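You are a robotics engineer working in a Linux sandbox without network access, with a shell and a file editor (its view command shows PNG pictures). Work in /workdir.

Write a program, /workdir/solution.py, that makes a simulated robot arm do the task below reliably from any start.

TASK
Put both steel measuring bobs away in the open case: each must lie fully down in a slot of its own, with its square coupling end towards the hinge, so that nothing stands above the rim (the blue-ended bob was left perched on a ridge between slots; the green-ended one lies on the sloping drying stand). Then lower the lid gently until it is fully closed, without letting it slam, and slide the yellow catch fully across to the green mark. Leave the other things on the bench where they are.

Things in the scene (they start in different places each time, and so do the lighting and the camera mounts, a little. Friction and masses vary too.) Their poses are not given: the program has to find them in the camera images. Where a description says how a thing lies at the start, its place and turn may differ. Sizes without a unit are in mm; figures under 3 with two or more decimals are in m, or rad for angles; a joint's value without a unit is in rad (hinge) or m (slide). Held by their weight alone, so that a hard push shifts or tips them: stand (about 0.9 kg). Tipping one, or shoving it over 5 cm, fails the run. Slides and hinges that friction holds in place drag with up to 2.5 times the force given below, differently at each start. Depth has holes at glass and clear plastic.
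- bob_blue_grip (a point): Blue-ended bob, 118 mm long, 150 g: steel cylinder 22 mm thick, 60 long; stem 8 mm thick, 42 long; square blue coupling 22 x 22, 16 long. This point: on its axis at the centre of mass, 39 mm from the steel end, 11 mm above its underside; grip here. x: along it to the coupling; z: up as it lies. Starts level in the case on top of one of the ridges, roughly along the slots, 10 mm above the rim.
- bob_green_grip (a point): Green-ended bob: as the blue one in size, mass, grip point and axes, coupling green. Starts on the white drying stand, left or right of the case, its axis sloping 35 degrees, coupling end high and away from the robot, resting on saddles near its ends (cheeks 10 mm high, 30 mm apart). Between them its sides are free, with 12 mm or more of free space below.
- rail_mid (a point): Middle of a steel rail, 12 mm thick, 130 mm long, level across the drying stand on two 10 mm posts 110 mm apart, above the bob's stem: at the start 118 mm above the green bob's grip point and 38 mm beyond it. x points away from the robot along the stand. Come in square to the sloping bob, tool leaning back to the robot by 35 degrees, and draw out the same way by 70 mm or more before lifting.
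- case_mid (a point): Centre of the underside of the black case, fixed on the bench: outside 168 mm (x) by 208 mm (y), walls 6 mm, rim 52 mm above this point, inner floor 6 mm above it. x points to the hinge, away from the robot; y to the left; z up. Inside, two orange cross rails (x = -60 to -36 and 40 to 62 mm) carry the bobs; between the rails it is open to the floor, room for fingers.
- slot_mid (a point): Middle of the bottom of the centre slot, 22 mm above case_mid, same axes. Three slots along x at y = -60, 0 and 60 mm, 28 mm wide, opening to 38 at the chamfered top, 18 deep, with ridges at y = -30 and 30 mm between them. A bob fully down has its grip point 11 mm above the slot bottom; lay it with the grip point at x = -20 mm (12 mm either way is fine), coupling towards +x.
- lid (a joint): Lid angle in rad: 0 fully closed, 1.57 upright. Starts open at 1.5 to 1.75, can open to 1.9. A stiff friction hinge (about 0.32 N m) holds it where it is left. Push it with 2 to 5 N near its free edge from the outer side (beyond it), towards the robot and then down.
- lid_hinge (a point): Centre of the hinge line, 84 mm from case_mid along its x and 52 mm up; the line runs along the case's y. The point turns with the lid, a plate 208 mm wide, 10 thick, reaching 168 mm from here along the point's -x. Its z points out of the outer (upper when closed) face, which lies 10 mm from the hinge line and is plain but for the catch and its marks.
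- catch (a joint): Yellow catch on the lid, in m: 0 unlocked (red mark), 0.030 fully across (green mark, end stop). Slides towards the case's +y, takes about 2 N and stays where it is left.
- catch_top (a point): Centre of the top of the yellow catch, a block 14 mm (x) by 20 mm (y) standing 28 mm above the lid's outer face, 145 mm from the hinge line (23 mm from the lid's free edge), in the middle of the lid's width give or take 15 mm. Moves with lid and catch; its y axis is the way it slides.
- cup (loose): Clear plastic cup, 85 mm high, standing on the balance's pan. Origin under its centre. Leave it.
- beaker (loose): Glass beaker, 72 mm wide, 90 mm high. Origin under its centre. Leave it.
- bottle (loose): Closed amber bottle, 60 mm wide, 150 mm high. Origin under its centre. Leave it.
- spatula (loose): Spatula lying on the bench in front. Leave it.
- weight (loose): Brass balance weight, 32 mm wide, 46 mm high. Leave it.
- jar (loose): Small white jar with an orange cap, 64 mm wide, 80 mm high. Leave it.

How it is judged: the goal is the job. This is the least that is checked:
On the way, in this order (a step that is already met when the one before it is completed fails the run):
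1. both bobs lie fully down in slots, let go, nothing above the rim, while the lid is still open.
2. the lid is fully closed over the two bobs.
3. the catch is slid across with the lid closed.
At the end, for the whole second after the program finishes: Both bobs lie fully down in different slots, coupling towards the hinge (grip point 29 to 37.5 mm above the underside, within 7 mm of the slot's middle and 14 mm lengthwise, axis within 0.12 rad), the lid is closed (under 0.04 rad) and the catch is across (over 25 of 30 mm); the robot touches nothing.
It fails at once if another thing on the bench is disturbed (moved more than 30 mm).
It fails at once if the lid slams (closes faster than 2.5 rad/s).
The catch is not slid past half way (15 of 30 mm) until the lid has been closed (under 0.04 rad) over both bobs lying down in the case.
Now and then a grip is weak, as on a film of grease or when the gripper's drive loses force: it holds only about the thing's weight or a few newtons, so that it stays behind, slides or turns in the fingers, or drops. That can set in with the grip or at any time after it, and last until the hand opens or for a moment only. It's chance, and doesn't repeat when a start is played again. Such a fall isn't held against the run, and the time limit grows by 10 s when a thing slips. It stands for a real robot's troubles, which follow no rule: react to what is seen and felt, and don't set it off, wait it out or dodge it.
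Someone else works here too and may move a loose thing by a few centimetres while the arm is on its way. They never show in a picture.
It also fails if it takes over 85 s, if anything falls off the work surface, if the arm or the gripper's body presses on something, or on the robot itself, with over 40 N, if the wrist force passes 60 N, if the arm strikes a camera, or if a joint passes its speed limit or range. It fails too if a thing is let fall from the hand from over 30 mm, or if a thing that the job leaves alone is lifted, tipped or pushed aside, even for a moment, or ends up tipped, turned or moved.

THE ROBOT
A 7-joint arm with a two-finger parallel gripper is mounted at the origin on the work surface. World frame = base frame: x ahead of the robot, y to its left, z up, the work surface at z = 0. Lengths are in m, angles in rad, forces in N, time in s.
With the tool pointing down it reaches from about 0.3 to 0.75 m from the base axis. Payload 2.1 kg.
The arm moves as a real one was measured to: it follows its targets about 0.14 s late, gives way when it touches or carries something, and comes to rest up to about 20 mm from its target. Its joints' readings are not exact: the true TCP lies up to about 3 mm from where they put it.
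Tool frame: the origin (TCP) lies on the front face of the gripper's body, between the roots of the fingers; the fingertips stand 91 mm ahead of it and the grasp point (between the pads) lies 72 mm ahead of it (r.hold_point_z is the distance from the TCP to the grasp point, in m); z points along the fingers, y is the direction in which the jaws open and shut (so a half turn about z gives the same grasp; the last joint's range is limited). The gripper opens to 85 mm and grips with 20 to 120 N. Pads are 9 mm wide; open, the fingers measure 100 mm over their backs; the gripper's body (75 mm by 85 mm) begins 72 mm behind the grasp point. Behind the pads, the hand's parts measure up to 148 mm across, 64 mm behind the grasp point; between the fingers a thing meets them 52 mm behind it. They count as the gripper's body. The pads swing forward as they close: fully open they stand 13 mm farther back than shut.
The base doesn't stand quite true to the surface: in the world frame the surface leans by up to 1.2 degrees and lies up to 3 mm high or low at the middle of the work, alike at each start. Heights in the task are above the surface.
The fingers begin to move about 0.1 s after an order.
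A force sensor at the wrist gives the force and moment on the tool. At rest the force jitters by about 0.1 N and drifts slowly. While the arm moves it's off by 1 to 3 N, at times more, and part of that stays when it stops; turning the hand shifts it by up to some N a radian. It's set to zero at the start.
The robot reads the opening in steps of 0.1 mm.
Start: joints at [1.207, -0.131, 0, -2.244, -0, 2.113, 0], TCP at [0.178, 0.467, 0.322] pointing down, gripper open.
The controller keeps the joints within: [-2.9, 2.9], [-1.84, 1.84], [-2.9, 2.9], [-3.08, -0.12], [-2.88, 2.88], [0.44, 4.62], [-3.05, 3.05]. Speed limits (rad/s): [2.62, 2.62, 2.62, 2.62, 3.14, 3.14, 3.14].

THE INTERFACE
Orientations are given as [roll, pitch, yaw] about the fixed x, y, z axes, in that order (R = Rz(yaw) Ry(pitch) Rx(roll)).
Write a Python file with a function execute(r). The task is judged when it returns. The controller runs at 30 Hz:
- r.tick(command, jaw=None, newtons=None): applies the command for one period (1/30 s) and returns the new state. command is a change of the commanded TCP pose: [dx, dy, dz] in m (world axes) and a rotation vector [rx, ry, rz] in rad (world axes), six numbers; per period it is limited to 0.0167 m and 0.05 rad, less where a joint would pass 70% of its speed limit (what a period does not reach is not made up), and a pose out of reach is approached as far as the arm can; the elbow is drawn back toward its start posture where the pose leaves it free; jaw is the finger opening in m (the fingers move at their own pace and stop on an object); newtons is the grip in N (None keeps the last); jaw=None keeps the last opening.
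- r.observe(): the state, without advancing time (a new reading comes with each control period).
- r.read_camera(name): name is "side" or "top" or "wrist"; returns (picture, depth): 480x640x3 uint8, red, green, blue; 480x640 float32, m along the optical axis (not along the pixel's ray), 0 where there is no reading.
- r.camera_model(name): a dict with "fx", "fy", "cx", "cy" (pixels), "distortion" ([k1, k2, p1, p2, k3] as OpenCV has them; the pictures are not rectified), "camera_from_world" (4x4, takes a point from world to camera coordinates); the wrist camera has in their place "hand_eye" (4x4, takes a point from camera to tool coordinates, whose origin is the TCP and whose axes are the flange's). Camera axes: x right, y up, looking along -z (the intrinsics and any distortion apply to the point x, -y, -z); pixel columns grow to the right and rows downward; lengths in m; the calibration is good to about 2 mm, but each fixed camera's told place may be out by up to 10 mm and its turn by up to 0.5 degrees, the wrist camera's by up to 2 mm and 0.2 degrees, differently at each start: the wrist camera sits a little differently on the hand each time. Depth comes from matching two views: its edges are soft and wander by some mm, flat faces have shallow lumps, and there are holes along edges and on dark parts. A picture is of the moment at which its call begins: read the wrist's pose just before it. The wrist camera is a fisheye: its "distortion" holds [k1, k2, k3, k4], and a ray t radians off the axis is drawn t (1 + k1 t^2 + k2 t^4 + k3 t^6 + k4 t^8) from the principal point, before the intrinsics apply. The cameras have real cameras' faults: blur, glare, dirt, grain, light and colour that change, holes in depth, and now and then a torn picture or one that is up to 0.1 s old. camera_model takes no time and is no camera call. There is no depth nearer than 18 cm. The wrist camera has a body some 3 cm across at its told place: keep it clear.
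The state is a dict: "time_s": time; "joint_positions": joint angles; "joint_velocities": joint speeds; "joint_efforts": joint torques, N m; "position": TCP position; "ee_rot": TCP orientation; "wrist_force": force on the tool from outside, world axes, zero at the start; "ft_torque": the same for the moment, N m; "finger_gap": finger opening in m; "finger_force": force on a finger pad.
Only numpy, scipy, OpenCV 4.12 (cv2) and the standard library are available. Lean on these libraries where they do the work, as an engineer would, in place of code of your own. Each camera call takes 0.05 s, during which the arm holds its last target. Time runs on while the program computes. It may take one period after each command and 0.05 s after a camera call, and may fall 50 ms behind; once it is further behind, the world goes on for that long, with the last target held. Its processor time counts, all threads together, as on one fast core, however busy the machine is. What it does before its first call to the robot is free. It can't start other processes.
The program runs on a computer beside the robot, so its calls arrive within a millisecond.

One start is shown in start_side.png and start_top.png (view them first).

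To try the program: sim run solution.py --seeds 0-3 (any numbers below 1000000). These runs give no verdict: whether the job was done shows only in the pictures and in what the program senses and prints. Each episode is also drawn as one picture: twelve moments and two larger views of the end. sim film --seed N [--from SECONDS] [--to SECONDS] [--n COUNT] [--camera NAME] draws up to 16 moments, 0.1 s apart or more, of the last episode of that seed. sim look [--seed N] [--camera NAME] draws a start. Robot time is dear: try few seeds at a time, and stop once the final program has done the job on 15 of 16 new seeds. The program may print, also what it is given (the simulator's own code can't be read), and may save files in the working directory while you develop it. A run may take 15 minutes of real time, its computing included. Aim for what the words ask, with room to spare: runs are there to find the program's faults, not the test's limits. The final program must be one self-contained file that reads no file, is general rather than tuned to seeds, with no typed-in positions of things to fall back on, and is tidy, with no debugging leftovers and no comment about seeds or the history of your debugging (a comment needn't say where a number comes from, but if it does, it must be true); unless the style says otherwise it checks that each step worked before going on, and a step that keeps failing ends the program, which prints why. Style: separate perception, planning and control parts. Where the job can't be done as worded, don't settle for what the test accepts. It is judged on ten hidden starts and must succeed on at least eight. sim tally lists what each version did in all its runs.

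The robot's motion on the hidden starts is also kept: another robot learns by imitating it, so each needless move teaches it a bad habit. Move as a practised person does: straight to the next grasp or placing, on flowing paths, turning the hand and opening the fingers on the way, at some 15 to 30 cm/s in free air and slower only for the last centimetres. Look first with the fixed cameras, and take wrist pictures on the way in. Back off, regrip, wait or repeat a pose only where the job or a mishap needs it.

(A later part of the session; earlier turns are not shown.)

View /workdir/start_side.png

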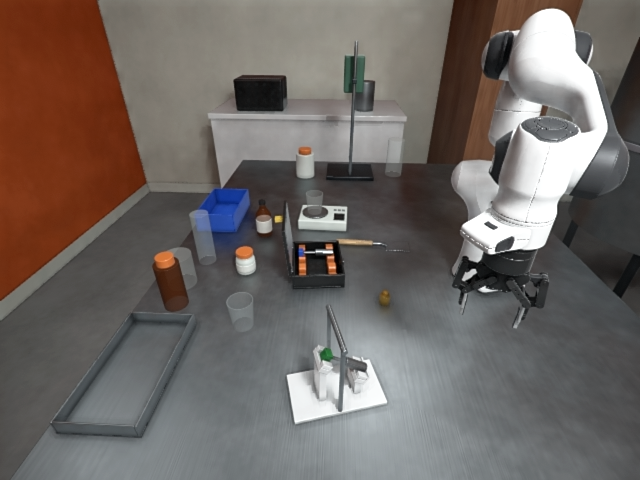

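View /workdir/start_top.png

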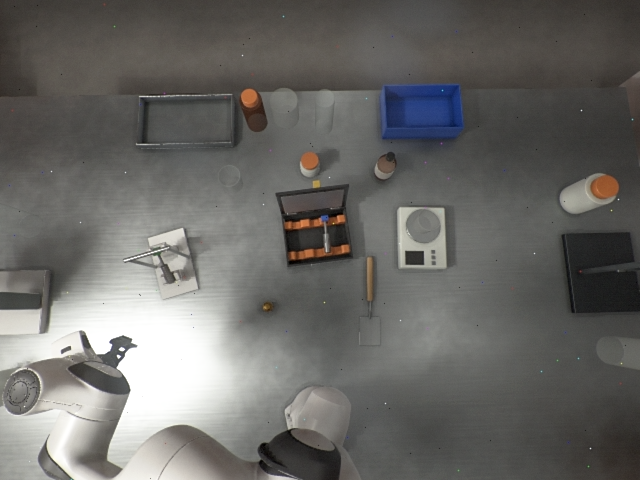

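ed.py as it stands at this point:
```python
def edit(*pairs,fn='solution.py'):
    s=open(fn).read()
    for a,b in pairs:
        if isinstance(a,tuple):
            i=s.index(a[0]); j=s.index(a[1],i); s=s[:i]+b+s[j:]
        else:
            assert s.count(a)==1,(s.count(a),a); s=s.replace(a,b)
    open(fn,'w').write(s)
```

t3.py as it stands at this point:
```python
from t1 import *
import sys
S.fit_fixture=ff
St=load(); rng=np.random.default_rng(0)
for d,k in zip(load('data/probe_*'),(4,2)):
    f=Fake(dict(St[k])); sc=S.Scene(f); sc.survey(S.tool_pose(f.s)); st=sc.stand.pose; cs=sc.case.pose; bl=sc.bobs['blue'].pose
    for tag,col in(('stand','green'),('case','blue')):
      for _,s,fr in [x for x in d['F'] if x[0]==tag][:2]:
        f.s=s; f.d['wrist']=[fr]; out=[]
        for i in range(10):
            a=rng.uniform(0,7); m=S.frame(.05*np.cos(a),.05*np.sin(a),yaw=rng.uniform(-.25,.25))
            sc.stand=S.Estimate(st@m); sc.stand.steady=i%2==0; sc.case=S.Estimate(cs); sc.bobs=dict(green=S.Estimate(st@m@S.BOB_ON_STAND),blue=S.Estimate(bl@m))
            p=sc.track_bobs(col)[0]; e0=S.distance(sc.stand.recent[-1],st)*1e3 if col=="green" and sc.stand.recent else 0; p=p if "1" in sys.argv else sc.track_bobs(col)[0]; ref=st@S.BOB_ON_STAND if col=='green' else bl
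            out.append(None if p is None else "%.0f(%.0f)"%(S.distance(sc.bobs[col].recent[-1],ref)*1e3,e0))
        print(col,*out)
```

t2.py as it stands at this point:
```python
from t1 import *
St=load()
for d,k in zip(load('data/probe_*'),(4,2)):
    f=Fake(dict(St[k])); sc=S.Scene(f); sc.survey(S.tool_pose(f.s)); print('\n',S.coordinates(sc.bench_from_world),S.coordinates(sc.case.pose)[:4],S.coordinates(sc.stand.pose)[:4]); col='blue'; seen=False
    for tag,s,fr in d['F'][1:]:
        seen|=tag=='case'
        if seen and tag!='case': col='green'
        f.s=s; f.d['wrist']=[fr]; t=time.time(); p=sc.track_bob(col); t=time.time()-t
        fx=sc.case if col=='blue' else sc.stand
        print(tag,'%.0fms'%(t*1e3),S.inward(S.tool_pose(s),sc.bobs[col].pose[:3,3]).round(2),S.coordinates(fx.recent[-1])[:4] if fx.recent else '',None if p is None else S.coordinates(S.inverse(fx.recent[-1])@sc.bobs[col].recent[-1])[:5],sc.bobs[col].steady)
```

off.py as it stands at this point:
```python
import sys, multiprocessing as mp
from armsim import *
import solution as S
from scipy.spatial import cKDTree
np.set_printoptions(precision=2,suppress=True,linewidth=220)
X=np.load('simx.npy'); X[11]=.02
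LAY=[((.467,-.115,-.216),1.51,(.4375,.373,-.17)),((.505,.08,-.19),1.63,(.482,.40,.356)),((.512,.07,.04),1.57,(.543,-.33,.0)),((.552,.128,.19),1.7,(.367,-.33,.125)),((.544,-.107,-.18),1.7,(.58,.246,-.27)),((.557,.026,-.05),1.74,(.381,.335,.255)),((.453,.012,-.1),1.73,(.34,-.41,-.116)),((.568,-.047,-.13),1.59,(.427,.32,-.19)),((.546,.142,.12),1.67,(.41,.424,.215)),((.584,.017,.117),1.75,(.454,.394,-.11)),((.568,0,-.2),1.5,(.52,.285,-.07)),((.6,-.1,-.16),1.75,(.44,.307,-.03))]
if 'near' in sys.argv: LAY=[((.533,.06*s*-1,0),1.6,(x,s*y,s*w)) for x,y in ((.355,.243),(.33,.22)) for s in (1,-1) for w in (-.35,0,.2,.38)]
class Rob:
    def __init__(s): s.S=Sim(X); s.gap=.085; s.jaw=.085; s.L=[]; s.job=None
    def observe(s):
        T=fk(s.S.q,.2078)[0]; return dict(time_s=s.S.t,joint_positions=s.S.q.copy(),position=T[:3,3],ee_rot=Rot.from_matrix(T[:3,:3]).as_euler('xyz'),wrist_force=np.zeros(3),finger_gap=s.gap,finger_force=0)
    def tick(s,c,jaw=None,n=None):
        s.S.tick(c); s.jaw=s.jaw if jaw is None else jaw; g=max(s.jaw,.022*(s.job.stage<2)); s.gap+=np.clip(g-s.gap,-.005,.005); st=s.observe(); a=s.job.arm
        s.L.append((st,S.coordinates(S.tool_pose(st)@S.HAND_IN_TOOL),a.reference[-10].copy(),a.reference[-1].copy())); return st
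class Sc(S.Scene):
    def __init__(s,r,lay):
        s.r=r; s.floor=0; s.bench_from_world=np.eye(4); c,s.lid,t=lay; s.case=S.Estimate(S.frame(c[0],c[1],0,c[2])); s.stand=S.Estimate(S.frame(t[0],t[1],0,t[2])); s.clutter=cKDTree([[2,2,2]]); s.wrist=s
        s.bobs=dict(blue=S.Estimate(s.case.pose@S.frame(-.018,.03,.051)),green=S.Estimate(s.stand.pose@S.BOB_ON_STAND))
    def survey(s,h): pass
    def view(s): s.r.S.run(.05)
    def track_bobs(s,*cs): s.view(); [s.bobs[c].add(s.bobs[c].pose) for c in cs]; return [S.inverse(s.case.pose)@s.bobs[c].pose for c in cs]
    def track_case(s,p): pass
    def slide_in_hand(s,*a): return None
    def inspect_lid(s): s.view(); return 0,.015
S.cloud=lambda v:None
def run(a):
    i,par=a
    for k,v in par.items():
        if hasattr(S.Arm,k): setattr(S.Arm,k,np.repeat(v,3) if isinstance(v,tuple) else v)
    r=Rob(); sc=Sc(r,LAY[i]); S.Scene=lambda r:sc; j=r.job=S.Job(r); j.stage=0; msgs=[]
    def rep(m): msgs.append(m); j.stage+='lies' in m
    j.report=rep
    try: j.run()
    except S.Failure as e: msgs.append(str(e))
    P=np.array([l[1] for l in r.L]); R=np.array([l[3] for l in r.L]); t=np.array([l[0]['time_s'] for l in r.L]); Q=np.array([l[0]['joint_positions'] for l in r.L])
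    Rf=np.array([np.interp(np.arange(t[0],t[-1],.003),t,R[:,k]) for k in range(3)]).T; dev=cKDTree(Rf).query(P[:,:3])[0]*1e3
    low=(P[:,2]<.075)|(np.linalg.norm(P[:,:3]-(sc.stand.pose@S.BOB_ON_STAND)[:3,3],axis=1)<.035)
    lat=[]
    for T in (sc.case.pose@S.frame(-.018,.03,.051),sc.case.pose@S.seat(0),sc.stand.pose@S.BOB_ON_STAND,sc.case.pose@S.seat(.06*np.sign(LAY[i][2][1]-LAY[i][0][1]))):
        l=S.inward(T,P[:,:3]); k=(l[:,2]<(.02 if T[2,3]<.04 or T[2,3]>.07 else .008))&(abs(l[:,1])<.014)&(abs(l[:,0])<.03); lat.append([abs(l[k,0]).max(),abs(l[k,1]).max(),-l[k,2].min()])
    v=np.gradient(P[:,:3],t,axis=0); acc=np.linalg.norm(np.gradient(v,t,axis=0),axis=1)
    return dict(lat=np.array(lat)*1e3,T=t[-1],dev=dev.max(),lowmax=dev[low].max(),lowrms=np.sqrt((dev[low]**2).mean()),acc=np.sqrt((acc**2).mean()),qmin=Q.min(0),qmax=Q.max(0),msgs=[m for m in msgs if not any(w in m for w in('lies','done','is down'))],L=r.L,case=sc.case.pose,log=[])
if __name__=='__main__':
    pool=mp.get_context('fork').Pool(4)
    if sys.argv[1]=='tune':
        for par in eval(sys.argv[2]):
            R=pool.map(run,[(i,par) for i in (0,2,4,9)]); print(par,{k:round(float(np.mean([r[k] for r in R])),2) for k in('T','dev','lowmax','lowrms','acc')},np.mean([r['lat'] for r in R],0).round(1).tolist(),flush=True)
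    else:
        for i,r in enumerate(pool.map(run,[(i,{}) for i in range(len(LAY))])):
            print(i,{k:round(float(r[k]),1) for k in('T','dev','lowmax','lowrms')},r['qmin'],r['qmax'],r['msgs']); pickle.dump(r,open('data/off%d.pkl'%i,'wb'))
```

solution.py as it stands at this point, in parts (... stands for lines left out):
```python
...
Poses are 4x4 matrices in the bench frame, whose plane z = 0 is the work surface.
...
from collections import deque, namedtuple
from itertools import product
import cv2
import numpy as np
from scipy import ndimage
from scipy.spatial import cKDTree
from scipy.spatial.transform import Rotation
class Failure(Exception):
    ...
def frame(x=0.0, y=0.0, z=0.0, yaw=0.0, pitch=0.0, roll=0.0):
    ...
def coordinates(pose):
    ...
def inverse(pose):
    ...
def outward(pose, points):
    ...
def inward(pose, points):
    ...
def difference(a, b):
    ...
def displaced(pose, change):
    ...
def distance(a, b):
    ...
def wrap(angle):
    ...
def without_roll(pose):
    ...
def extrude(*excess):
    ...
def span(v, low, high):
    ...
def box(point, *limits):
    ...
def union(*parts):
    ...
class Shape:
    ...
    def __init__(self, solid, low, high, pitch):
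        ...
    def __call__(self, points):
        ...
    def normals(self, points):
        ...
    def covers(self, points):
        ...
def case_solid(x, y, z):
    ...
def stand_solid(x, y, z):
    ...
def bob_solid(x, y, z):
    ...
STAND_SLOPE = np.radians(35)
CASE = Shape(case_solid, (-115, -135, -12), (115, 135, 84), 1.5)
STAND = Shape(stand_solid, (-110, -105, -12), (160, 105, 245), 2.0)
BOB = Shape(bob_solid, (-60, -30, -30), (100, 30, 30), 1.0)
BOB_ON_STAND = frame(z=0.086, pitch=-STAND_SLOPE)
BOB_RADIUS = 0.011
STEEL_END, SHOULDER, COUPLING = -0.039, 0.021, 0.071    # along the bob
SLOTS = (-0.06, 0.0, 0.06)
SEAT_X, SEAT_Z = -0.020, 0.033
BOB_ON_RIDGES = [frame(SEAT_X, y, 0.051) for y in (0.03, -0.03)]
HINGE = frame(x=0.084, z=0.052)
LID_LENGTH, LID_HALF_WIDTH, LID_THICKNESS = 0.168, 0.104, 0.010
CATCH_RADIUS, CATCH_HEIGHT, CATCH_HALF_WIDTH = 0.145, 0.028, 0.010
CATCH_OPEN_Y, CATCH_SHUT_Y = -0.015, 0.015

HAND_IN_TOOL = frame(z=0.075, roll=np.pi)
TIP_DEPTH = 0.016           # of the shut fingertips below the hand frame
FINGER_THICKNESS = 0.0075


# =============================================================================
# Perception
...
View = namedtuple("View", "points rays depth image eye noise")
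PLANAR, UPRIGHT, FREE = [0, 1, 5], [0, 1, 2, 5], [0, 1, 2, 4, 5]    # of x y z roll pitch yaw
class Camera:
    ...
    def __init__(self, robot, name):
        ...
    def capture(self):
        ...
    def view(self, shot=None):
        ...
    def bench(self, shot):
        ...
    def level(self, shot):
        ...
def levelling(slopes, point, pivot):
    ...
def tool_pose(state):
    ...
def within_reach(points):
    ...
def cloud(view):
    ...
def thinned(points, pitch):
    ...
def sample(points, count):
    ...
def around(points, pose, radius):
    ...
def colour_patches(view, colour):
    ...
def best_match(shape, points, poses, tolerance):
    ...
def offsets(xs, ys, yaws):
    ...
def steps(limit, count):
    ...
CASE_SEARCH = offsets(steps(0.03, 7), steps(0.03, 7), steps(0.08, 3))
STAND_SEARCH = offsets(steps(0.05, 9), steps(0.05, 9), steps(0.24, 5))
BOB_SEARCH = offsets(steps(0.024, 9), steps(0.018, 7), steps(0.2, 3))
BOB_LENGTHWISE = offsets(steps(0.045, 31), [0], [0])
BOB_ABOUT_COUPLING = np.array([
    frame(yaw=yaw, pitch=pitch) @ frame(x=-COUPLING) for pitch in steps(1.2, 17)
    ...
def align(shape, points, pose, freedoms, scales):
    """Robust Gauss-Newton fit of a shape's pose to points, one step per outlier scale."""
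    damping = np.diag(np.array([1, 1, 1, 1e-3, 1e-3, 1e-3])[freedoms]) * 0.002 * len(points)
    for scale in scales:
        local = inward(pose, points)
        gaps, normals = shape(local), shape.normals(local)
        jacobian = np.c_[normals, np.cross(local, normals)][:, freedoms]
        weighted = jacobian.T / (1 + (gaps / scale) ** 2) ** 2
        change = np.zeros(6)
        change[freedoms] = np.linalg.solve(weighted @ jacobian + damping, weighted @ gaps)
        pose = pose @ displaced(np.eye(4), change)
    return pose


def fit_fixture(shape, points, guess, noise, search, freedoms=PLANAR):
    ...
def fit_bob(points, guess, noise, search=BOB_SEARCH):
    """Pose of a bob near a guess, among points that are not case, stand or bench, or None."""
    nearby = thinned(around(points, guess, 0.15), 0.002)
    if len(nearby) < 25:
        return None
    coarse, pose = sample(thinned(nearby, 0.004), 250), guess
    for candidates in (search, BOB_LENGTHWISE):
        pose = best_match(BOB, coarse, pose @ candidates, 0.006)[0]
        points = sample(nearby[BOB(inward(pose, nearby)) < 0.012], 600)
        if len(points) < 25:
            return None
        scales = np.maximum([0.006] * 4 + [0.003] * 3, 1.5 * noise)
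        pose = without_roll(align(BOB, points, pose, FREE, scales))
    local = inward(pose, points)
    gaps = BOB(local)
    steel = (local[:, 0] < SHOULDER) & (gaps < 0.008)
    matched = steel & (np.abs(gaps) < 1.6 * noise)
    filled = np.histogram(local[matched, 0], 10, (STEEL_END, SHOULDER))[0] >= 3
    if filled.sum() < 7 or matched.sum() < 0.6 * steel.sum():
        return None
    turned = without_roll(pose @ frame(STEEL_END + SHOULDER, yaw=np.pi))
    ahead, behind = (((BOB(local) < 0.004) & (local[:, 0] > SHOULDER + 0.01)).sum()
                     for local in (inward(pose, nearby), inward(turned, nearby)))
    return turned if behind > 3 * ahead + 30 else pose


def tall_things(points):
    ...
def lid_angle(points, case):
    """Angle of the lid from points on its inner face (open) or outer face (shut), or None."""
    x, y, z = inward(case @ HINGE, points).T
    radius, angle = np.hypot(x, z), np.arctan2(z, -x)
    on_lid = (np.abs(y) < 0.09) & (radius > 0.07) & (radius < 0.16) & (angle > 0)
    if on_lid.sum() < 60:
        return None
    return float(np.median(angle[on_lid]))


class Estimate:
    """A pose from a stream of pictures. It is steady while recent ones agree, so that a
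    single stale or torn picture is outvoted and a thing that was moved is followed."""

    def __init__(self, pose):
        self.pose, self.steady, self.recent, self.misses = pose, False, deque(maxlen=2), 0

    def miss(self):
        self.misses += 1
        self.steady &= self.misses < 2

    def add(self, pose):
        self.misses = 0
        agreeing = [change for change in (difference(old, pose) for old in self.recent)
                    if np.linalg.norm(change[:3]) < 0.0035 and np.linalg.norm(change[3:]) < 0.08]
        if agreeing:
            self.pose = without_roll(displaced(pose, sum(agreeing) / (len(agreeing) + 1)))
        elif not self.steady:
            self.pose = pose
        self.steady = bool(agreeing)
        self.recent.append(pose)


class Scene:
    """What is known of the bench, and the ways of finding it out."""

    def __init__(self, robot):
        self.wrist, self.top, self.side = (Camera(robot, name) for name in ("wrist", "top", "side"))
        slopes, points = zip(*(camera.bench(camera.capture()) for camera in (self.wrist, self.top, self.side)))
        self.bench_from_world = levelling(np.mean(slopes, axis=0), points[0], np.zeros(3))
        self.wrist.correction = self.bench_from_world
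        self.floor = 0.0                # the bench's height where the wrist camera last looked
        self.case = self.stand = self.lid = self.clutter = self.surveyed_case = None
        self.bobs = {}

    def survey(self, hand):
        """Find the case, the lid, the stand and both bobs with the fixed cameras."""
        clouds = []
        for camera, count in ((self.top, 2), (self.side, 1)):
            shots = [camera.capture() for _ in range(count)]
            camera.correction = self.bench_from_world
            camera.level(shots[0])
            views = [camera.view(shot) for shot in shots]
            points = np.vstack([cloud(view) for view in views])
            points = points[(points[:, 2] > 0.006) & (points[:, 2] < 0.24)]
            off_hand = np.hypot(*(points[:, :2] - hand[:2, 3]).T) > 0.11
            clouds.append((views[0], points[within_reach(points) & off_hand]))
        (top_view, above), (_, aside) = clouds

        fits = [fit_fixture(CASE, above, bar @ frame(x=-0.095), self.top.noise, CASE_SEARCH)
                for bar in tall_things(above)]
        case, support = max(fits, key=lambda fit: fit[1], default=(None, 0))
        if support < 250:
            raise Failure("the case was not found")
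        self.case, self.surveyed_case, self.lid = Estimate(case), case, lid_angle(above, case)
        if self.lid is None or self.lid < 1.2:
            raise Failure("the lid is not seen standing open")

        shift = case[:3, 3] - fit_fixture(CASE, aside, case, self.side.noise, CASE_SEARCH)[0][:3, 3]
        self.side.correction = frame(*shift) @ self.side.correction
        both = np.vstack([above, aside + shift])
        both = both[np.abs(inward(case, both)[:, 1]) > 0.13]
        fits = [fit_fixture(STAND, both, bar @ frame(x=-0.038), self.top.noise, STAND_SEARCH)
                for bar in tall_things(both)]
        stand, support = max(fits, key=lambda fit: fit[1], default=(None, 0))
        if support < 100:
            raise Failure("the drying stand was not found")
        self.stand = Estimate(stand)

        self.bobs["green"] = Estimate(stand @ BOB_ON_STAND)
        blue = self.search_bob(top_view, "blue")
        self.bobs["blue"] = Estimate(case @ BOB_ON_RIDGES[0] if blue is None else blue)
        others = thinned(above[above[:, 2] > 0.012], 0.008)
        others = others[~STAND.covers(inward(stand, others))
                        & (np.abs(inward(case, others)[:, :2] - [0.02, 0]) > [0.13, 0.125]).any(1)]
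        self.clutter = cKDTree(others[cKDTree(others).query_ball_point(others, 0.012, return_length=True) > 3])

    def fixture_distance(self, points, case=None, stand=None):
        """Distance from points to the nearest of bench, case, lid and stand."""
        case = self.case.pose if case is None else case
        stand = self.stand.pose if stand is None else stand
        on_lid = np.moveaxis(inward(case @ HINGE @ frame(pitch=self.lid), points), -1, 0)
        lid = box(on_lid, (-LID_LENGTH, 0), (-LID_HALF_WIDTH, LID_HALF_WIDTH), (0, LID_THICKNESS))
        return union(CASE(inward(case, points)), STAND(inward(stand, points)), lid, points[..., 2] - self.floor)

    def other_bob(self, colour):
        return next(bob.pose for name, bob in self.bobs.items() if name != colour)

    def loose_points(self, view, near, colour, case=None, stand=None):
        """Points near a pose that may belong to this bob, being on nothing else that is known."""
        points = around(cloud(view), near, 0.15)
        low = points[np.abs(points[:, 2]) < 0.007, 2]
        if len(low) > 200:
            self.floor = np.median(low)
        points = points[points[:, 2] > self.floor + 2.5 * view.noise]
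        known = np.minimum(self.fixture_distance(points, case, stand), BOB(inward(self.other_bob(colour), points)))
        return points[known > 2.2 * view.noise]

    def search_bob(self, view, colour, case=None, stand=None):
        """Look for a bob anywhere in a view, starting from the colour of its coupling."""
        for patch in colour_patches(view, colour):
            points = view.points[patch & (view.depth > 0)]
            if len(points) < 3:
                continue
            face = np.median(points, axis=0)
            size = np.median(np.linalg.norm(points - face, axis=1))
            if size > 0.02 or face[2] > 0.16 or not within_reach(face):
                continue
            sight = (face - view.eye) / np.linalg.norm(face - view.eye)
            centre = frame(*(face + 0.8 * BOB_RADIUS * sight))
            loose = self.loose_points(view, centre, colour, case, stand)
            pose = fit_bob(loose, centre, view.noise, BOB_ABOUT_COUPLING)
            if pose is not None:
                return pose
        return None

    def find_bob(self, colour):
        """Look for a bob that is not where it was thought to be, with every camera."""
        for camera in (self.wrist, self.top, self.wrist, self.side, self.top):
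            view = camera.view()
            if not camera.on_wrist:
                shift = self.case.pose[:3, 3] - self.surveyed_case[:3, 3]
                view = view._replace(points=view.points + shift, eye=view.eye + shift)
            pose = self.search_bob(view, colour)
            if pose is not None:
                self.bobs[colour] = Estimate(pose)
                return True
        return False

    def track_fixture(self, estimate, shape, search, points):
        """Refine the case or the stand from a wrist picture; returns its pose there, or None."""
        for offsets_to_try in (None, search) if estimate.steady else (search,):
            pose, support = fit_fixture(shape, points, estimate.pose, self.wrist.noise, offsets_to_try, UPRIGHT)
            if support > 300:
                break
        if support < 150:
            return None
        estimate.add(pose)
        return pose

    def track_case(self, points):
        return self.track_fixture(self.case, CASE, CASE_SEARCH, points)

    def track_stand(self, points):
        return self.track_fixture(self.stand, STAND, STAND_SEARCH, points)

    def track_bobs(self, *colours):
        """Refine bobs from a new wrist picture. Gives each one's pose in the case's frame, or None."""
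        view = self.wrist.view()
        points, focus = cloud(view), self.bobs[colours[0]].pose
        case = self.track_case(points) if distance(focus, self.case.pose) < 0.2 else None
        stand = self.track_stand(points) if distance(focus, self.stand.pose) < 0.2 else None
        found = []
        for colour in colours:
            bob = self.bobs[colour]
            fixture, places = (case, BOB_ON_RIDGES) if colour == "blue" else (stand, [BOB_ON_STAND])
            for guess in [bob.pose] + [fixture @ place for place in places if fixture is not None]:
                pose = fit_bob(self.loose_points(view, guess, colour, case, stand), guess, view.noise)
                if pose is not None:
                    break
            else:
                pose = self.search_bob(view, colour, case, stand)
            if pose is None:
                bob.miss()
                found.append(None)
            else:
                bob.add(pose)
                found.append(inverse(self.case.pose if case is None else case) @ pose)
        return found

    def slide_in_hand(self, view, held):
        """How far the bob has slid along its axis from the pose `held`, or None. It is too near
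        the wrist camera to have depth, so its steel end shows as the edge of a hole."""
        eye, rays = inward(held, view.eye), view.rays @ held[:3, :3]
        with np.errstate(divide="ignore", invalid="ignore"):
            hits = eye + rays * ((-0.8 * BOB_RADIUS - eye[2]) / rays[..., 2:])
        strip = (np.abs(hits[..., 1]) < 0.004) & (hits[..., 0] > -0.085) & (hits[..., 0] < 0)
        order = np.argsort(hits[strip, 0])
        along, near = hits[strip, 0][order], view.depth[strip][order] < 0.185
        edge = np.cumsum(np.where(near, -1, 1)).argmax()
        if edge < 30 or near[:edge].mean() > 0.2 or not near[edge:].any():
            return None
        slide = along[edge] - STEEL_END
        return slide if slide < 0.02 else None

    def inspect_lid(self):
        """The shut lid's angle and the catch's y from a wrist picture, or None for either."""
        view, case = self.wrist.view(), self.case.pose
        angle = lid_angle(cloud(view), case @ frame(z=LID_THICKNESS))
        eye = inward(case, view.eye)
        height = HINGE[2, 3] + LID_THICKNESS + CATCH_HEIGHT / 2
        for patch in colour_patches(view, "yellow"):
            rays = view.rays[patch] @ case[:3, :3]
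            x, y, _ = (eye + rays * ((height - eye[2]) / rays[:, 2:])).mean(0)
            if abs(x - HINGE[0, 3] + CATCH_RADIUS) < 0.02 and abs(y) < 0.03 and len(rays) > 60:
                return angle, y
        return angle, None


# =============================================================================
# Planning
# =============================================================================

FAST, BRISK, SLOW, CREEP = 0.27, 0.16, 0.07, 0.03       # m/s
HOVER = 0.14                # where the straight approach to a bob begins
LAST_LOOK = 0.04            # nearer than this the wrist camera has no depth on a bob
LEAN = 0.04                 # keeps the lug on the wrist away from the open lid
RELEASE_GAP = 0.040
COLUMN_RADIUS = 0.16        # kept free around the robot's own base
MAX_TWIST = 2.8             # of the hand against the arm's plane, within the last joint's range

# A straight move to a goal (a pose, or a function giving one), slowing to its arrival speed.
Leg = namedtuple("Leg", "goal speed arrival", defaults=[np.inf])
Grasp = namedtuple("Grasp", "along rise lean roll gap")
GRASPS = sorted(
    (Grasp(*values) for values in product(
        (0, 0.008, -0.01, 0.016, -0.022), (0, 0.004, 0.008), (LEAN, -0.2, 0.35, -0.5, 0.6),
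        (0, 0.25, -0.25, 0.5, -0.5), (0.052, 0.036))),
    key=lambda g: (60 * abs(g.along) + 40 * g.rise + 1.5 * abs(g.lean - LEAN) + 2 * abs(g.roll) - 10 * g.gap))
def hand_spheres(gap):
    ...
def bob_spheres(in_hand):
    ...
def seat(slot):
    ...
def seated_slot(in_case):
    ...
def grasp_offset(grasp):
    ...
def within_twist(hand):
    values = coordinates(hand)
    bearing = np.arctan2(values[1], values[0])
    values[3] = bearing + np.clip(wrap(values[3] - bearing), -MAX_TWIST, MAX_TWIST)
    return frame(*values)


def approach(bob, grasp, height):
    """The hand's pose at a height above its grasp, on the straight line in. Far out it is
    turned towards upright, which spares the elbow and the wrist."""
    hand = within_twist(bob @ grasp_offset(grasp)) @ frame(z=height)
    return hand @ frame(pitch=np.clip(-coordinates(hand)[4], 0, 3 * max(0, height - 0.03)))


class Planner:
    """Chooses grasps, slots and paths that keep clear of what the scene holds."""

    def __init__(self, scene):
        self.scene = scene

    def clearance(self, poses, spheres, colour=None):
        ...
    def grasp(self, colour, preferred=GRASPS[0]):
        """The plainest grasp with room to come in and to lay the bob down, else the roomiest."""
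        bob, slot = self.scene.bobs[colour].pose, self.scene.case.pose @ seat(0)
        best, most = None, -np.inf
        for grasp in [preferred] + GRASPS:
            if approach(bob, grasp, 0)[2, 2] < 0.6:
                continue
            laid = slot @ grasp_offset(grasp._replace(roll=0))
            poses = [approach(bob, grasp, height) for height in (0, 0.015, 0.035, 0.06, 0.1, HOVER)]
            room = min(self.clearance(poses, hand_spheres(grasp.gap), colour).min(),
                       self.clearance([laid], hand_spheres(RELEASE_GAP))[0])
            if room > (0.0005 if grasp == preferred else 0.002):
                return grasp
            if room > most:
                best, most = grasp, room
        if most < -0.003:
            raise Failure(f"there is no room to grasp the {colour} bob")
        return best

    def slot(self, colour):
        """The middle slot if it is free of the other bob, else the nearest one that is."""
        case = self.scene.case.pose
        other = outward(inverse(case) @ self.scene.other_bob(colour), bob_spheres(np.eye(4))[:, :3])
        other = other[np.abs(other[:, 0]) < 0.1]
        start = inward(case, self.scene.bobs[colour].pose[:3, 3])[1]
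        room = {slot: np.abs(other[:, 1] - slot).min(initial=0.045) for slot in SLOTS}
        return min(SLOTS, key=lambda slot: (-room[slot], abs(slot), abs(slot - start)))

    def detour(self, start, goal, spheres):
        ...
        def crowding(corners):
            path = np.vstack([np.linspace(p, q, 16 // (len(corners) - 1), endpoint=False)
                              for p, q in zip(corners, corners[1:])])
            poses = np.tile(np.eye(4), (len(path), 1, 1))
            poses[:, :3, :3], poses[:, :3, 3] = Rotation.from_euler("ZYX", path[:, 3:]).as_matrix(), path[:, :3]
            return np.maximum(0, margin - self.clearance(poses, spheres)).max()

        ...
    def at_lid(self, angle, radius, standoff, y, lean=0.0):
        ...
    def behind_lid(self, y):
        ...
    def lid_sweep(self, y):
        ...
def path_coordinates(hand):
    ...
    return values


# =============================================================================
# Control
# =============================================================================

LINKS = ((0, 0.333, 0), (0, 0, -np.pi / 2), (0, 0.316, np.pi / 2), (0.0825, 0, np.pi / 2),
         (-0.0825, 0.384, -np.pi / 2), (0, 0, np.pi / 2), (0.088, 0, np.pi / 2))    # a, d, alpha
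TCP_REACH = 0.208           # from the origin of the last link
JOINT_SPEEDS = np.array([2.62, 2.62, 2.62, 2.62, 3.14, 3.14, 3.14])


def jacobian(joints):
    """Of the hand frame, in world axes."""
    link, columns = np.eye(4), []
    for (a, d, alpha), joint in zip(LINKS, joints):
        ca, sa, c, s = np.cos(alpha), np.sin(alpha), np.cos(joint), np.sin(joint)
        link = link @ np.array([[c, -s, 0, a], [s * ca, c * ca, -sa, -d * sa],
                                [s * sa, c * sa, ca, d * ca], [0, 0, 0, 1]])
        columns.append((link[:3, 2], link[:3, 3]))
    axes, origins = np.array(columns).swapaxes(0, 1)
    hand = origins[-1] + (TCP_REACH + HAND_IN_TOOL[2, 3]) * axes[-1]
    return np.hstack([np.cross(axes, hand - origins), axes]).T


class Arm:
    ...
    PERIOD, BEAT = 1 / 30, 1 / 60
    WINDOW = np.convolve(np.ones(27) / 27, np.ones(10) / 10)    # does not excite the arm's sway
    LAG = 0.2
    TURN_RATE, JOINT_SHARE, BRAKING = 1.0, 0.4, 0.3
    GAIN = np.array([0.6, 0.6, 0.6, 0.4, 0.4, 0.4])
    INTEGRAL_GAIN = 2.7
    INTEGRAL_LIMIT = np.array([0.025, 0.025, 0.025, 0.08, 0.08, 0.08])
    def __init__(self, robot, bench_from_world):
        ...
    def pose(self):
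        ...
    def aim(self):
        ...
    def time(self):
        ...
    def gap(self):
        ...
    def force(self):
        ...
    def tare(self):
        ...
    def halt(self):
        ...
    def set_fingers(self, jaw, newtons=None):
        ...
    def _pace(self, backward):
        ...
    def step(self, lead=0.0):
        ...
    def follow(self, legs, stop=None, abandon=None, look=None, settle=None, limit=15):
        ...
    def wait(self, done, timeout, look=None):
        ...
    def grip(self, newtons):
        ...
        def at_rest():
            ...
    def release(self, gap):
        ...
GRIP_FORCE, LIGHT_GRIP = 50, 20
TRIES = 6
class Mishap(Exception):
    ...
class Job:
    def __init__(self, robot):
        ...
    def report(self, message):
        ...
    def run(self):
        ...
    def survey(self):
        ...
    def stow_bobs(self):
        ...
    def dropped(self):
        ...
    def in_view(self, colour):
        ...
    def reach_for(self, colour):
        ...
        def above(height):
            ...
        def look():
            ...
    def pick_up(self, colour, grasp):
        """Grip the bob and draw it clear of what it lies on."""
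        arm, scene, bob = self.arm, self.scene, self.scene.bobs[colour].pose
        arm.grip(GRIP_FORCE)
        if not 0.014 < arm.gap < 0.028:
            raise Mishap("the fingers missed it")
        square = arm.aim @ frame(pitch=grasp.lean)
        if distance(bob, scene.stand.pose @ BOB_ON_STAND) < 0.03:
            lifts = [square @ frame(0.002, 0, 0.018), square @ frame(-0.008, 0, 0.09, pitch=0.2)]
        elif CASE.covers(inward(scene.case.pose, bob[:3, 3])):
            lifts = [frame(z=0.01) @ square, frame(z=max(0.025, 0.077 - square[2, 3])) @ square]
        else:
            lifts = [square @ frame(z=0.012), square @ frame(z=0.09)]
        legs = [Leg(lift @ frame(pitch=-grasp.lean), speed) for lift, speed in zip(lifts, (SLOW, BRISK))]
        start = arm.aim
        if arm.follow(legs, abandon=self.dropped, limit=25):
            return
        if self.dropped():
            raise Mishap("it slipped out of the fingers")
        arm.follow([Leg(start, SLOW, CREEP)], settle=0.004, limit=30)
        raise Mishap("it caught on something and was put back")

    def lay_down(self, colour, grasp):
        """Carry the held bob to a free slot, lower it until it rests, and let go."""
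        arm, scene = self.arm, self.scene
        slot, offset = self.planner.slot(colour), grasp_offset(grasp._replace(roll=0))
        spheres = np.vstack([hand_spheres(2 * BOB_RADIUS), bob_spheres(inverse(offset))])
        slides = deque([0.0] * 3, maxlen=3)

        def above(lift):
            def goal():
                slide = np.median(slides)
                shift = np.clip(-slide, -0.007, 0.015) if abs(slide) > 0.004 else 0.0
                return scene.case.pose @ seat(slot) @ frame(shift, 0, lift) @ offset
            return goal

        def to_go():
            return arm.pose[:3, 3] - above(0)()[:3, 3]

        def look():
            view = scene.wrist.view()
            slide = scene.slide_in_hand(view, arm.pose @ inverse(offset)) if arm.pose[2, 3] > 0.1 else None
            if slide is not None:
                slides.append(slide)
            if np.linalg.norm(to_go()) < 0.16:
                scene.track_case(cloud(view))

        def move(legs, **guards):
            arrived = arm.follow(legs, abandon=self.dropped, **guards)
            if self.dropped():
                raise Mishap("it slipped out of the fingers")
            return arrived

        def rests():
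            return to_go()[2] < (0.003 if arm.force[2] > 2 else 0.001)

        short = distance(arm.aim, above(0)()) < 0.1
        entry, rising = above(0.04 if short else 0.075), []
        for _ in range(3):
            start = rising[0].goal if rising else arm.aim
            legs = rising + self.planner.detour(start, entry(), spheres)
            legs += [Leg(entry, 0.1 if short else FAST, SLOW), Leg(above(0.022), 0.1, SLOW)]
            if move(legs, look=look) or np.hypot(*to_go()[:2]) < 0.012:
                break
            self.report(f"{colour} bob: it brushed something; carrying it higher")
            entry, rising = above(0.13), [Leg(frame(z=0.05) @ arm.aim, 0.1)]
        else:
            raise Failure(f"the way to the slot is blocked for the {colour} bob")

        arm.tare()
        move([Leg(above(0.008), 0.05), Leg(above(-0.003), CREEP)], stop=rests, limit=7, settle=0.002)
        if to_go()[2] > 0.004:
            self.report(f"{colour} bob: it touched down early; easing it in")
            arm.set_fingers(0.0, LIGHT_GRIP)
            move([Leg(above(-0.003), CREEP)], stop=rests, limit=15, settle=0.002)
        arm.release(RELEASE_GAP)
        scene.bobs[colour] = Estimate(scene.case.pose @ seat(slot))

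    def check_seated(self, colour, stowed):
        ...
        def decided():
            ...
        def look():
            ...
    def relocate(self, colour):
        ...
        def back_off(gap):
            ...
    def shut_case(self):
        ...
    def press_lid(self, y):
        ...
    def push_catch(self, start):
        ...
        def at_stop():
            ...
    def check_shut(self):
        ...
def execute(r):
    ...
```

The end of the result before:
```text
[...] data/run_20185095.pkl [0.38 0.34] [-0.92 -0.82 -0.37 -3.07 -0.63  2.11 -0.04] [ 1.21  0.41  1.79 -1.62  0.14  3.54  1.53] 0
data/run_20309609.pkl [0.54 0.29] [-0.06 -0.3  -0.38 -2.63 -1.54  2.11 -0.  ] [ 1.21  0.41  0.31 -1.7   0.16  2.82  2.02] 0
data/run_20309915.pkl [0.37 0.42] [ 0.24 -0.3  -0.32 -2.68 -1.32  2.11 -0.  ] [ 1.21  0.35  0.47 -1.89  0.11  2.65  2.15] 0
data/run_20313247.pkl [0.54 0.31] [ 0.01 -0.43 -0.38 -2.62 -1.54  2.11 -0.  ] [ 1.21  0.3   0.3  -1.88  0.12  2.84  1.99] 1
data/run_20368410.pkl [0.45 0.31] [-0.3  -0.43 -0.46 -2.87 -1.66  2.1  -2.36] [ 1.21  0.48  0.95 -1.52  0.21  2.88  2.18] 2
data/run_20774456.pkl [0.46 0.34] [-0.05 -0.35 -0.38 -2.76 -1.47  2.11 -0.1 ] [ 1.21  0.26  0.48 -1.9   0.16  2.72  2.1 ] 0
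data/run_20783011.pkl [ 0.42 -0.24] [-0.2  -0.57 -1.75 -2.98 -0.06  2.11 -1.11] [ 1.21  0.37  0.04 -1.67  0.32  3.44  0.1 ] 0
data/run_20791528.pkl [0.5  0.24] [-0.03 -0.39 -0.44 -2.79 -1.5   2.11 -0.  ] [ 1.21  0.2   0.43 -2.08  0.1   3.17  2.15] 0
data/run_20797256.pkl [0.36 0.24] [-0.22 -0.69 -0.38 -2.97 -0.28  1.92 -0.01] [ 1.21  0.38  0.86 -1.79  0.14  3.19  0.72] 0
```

```bash
cd /workdir; cat > e13.py <<'E'
from ed import edit
edit(
(('def approach(bob','class Planner'),'''def elbow_room(hands):
    """How much nearer the wrist may come to the shoulder before the elbow is folded shut."""
    shoulder = np.einsum("...ij,...i", hands[..., :3, :3], [0, 0, LINKS[0][1]] - hands[..., :3, 3])
    along = shoulder[..., 2] - TCP_REACH - HAND_IN_TOOL[2, 3]
    return np.hypot(along, np.hypot(shoulder[..., 0], shoulder[..., 1]) - LINKS[-1][0]) - LEAST_REACH


def straightened(hand, height):
    """A leaning hand, turned towards upright as far as suits its height above the grasp,
    and farther if the elbow needs it."""
    lean = max(0, -coordinates(hand)[4])
    for turn in np.minimum(lean, np.linspace(3 * max(0, height - 0.03), 5 * height, 6)):
        turned = hand @ frame(pitch=turn)
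        if elbow_room(turned) > 0.005:
            break
    return turned


def approach(bob, grasp, height):
    """The hand's pose at a height above its grasp, on the straight line in."""
    return straightened(within_twist(bob @ grasp_offset(grasp)) @ frame(z=height), height)


'''),
(('LINKS = (','def jacobian'),''),
('''HAND_IN_TOOL = frame''','''LINKS = ((0, 0.333, 0), (0, 0, -np.pi / 2), (0, 0.316, np.pi / 2), (0.0825, 0, np.pi / 2),
         (-0.0825, 0.384, -np.pi / 2), (0, 0, np.pi / 2), (0.088, 0, np.pi / 2))    # a, d, alpha
JOINT_SPEEDS = np.array([2.62, 2.62, 2.62, 2.62, 3.14, 3.14, 3.14])
TCP_REACH = 0.208           # from the origin of the last link
HAND_IN_TOOL = frame'''),
("COLUMN_RADIUS = 0.16        # kept free around the robot's own base\n","COLUMN_RADIUS = 0.14        # kept free around the robot's own base\nLEAST_REACH = 0.22          # from shoulder to wrist, short of the elbow's limit\n"),
('(LEAN, -0.2, 0.35, -0.5, 0.6)','(LEAN, -0.08, -0.2, 0.35, -0.4, 0.6)'),
(('        bob, slot = self.scene.bobs','    def slot(self'),'''        bob = self.scene.bobs[colour].pose
        best, most = None, -np.inf
        for grasp in [preferred] + GRASPS:
            hand = approach(bob, grasp, 0)
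            if hand[2, 2] < 0.6 or elbow_room(hand) < most:
                continue
            poses = [approach(bob, grasp, height) for height in (0, 0.015, 0.035, 0.06, 0.1, HOVER)]
            room = min(self.clearance(poses, hand_spheres(grasp.gap), colour).min(), elbow_room(hand))
            if room > most:
                laid = self.scene.case.pose @ seat(0) @ self.laying_offset(grasp)
                room = min(room, self.clearance([laid], hand_spheres(RELEASE_GAP))[0])
            if room > (0.0005 if grasp == preferred else 0.002):
                return grasp
            if room > most:
                best, most = grasp, room
        if most < -0.003:
            raise Failure(f"there is no room to grasp the {colour} bob")
        return best

    def laying_offset(self, grasp):
        """The hand's pose in the frame of the seat. Where holding the bob level would bring the
        wrist too near the lid, the hand leans back and the steel end goes down first."""
        spheres = hand_spheres(0)
        wrist = spheres[spheres[:, 2] > 0.12]
        for extra in np.linspace(0, 0.24, 5):
            offset = grasp_offset(grasp._replace(roll=0, lean=grasp.lean + extra))
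            if self.clearance([self.scene.case.pose @ seat(0) @ offset], wrist)[0] > 0.012:
                break
        return offset

'''),
('''            return np.maximum(0, margin - self.clearance(poses, spheres)).max()
''','''            return max(0, margin - self.clearance(poses, spheres).min()) + max(0, -elbow_room(poses).min())
'''),
(('        if distance(bob, scene.stand.pose @ BOB_ON_STAND) < 0.03:','        start = arm.aim\n        if arm.follow(legs, abandon'),'''        if CASE.covers(inward(scene.case.pose, bob[:3, 3])):
            lifts = [frame(z=rise) @ arm.aim for rise in (0.01, max(0.025, 0.077 - square[2, 3]))]
        else:   # square to the bob: off the stand's end stop, then out under its rail
            lifts = [straightened(square @ frame(x, 0, height, pitch=-grasp.lean), height)
                     for x, height in ((0.002, 0.018), (-0.003, 0.055), (-0.008, 0.09))]
        legs = [Leg(lifts[0], SLOW)] + [Leg(lift, BRISK) for lift in lifts[1:]]
'''),
('''        slot, offset = self.planner.slot(colour), grasp_offset(grasp._replace(roll=0))
        spheres = np.vstack([hand_spheres(2 * BOB_RADIUS), bob_spheres(inverse(offset))])
''','''        slot, offset = self.planner.slot(colour), self.planner.laying_offset(grasp)
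        in_hand = inverse(grasp_offset(grasp._replace(roll=0)))
        spheres = np.vstack([hand_spheres(2 * BOB_RADIUS), bob_spheres(in_hand)])
'''),
('arm.pose @ inverse(offset))','arm.pose @ in_hand)'),
(('    local = inward(pose, points)\n    gaps = BOB','    turned = without_roll'),'''
    def on_cylinder(candidate):
        """Where along it the points on the cylinder lie, and their share of those near it."""
        local = inward(candidate, points)
        gaps = BOB(local)[local[:, 0] < SHOULDER]
        along = local[local[:, 0] < SHOULDER, 0][np.abs(gaps) < 1.6 * noise]
        return along, len(along) / max(1, (gaps < 0.008).sum())

    along, share = on_cylinder(pose)
    if share < 0.6 or (np.histogram(along, 10, (STEEL_END, SHOULDER))[0] >= 3).sum() < 6:
        return None
    # With the shoulder hidden by the fingers, only the steel end fixes the bob lengthwise.
    bare = np.percentile(along, 1) - STEEL_END
    if bare > 0.004 and on_cylinder(pose @ frame(bare))[1] > share - 0.03:
        pose = pose @ frame(bare)
'''),
(('            fixture, places = ','                pose = fit_bob(self.loose'),'''            guesses = [bob.pose]
            if colour == "green" and stand is not None:
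                guesses.insert(0, stand @ BOB_ON_STAND)
            if colour == "blue" and case is not None:
                guesses += [case @ ridge for ridge in BOB_ON_RIDGES]
            for guess in guesses:
'''),
)
edit(("return dict(lat=","return dict(g=j.planner.grasp('blue') and S.Planner(Sc(r,LAY[i])).grasp('green').lean,lat="),("r['qmin']","r['g'],r['qmin']"),("j.planner.grasp('blue') and ",""),("S.Planner(Sc(","S.Planner(Sc("),fn='off.py')
E
python e13.py;  OMP_NUM_THREADS=1 python t3.py 1; OMP_NUM_THREADS=1 python off.py near;  OMP_NUM_THREADS=1 python off.py all; OMP_NUM_THREADS=1 python t2.py | cut -c1-170
```

```text
import 1.4889605045318604
green 5(6) 5(6) 5(10) 5(6) 5(6) 5(6) 6(4) 5(6) 5(6) 5(6)
green 6(7) 6(7) 6(7) 6(7) 6(9) 6(7) 6(6) 6(7) 6(7) 6(7)
blue 7(0) 7(0) 7(0) 7(0) 7(0) 7(0) 7(0) 6(0) 7(0) 7(0)
blue 8(0) 5(0) 8(0) 22(0) 8(0) 8(0) 8(0) 8(0) 8(0) 8(0)
green 2(3) 2(3) 2(3) 2(3) 2(3) 2(3) 2(3) 2(3) 2(3) 2(3)
green 3(3) 3(3) 3(3) 3(3) 3(3) 3(3) 2(4) 3(3) 3(3) 3(3)
blue 6(0) 6(0) 6(0) 6(0) 6(0) 6(0) 19(0) 6(0) 6(0) 6(0)
blue 5(0) 5(0) 5(0) 5(0) 5(0) 5(0) 5(0) 5(0) 5(0) 5(0)
0 {'T': 24.8, 'dev': 10.9, 'lowmax': 7.5, 'lowrms': 2.4} 0.04 [-0.59 -1.08 -0.47 -3.01 -0.82  2.01 -0.26] [ 1.21  0.3   1.44 -1.8   0.17  2.9   2.01] []
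1 {'T': 24.9, 'dev': 10.3, 'lowmax': 6.8, 'lowrms': 2.3} 0.04 [-0.66 -0.97 -0.45 -3.   -0.56  2.11 -0.25] [ 1.21  0.29  1.51 -1.8   0.15  3.37  1.42] []
2 {'T': 24.5, 'dev': 10.5, 'lowmax': 4.0, 'lowrms': 1.8} -0.08 [-0.65 -0.83 -0.45 -2.99 -0.37  2.11 -0.25] [ 1.21  0.33  1.37 -1.8   0.14  3.38  0.89] []
3 {'T': 23.5, 'dev': 20.7, 'lowmax': 6.0, 'lowrms': 2.3} -0.2 [-0.24 -0.59 -0.45 -2.98 -0.18  2.11 -0.25] [ 1.21  0.33  0.87 -1.8   0.14  3.24  0.45] []
4 {'T': 24.0, 'dev': 10.9, 'lowmax': 5.7, 'lowrms': 2.1} 0.04 [-0.63 -1.09 -1.53 -3.02 -0.25  2.11 -1.72] [ 1.21  0.29  0.35 -1.84  0.43  2.97  0.18] []
5 {'T': 24.1, 'dev': 9.3, 'lowmax': 6.5, 'lowrms': 2.3} 0.04 [-0.58 -0.98 -1.56 -3.   -0.26  2.11 -1.27] [ 1.21  0.29  0.32 -1.84  0.36  3.36  0.18] []
6 {'T': 23.7, 'dev': 11.4, 'lowmax': 4.8, 'lowrms': 1.9} -0.08 [-0.52 -0.83 -1.4  -2.99 -0.25  2.11 -0.76] [ 1.21  0.33  0.2  -1.84  0.19  3.38  0.18] []
7 {'T': 22.8, 'dev': 17.7, 'lowmax': 5.7, 'lowrms': 2.1} -0.2 [-0.44 -0.6  -0.91 -2.97 -0.25  2.11 -0.31] [ 1.21  0.33  0.09 -1.84  0.1   3.24  0.18] []
8 {'T': 24.5, 'dev': 11.4, 'lowmax': 5.6, 'lowrms': 2.1} 0.04 [-0.42 -0.99 -0.47 -2.97 -0.51  2.01 -0.25] [ 1.21  0.29  1.39 -1.8   0.18  2.98  1.8 ] []
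9 {'T': 24.2, 'dev': 9.0, 'lowmax': 3.6, 'lowrms': 1.8} -0.2 [-0.2  -0.86 -0.47 -2.99 -0.46  2.01 -0.25] [ 1.21  0.33  0.89 -1.8   0.15  3.1   1.14] []
10 {'T': 24.3, 'dev': 11.1, 'lowmax': 7.8, 'lowrms': 2.4} -0.08 [-0.32 -0.84 -0.46 -2.98 -1.01  2.06 -0.25] [ 1.21  0.34  1.1  -1.8   0.15  2.94  1.63] []
11 {'T': 23.9, 'dev': 9.0, 'lowmax': 7.7, 'lowrms': 2.4} -0.2 [-0.17 -0.64 -0.46 -2.98 -0.93  2.11 -0.25] [ 1.21  0.34  0.84 -1.8   0.15  2.96  1.29] []
12 {'T': 23.9, 'dev': 10.3, 'lowmax': 4.3, 'lowrms': 1.8} 0.04 [-0.55 -1.   -1.48 -2.98 -0.34  2.11 -1.63] [ 1.21  0.29  0.3  -1.84  0.27  3.    0.18] []
13 {'T': 23.2, 'dev': 10.0, 'lowmax': 6.2, 'lowrms': 2.0} -0.2 [-0.52 -0.87 -0.99 -3.   -0.28  2.11 -0.96] [ 1.21  0.33  0.21 -1.84  0.2   3.11  0.18] []
14 {'T': 23.4, 'dev': 10.3, 'lowmax': 4.8, 'lowrms': 1.9} -0.08 [-0.59 -0.83 -1.26 -2.98 -0.1   2.11 -1.33] [ 1.21  0.33  0.26 -1.84  0.59  3.03  0.18] []
15 {'T': 23.1, 'dev': 8.6, 'lowmax': 5.0, 'lowrms': 2.1} -0.2 [-0.51 -0.65 -1.04 -2.99 -0.09  2.11 -1.05] [ 1.21  0.33  0.26 -1.84  0.6   3.02  0.18] []
0 {'T': 24.4, 'dev': 8.7, 'lowmax': 8.4, 'lowrms': 2.1} 0.04 [-0.28 -0.54 -0.56 -2.85 -1.34  2.11 -0.16] [ 1.21  0.27  0.59 -2.09  0.15  2.78  2.15] []
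1 {'T': 23.1, 'dev': 9.3, 'lowmax': 7.2, 'lowrms': 2.1} 0.04 [ 0.12 -0.28 -0.32 -2.61 -1.78  2.11  0.  ] [ 1.21  0.34  0.2  -1.99  0.06  2.98  2.  ] []
2 {'T': 23.2, 'dev': 11.4, 'lowmax': 8.8, 'lowrms': 2.4} 0.04 [-0.45 -0.3  -0.49 -2.64 -0.08  2.11 -1.96] [ 1.21  0.35  0.19 -1.94  1.53  2.78  0.19] []
3 {'T': 24.5, 'dev': 11.6, 'lowmax': 8.9, 'lowrms': 2.5} 0.04 [-0.39 -0.53 -1.7  -2.98 -0.12  2.11 -1.87] [ 1.21  0.42  0.22 -1.62  0.76  2.99  0.08] []
4 {'T': 24.1, 'dev': 10.1, 'lowmax': 9.9, 'lowrms': 2.4} 0.04 [-0.26 -0.42 -0.45 -2.59 -1.4   2.11 -0.14] [ 1.21  0.39  0.25 -1.67  0.15  2.73  1.99] []
5 {'T': 24.6, 'dev': 13.2, 'lowmax': 11.9, 'lowrms': 2.5} 0.04 [-0.94 -0.67 -0.38 -2.95 -1.01  2.11 -0.04] [ 1.21  0.4   1.68 -1.65  0.13  3.49  1.64] []
6 {'T': 24.3, 'dev': 9.8, 'lowmax': 7.1, 'lowrms': 2.5} 0.04 [-0.46 -0.53 -1.85 -2.91 -0.2   2.11 -1.9 ] [ 1.21  0.11  0.23 -2.09  1.02  3.05  0.3 ] []
7 {'T': 24.1, 'dev': 13.0, 'lowmax': 8.6, 'lowrms': 2.2} 0.04 [-0.13 -0.36 -0.41 -2.81 -1.41  2.11 -0.09] [ 1.21  0.38  0.54 -1.69  0.15  2.72  2.2 ] []
8 {'T': 23.0, 'dev': 12.4, 'lowmax': 8.2, 'lowrms': 2.2} 0.04 [ 0.19 -0.21 -0.31 -2.6  -1.58  2.11  0.  ] [ 1.21  0.38  0.31 -1.68  0.1   2.77  2.08] []
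9 {'T': 24.4, 'dev': 10.7, 'lowmax': 9.6, 'lowrms': 2.3} 0.04 [-0.03 -0.28 -0.39 -2.67 -1.32  2.09 -0.22] [ 1.21  0.53  0.35 -1.46  0.16  2.74  2.08] []
10 {'T': 23.0, 'dev': 13.5, 'lowmax': 7.5, 'lowrms': 2.3} 0.04 [-0.05 -0.3  -0.38 -2.64 -1.59  2.11  0.  ] [ 1.21  0.39  0.25 -1.81  0.13  2.78  2.07] []
11 {'T': 25.3, 'dev': 13.3, 'lowmax': 8.4, 'lowrms': 2.3} 0.04 [-0.21 -0.35 -0.44 -2.84 -1.62  2.05 -0.14] [ 1.21  0.61  0.57 -1.33  0.18  2.78  2.18] []
import 1.1345953941345215
C75 C641 C782 S330 
 [ 0.      0.      0.0014 -0.     -0.0004 -0.0238] [ 0.5408 -0.1049  0.     -0.1807] [ 0.579   0.247   0.     -0.2397]
Traceback (most recent call last):
  File "/workdir/t2.py", line 8, in <module>
    f.s=s; f.d['wrist']=[fr]; t=time.time(); p=sc.track_bob(col); t=time.time()-t
                                               ^^^^^^^^^^^^
AttributeError: 'Scene' object has no attribute 'track_bob'. Did you mean: 'track_bobs'?
```

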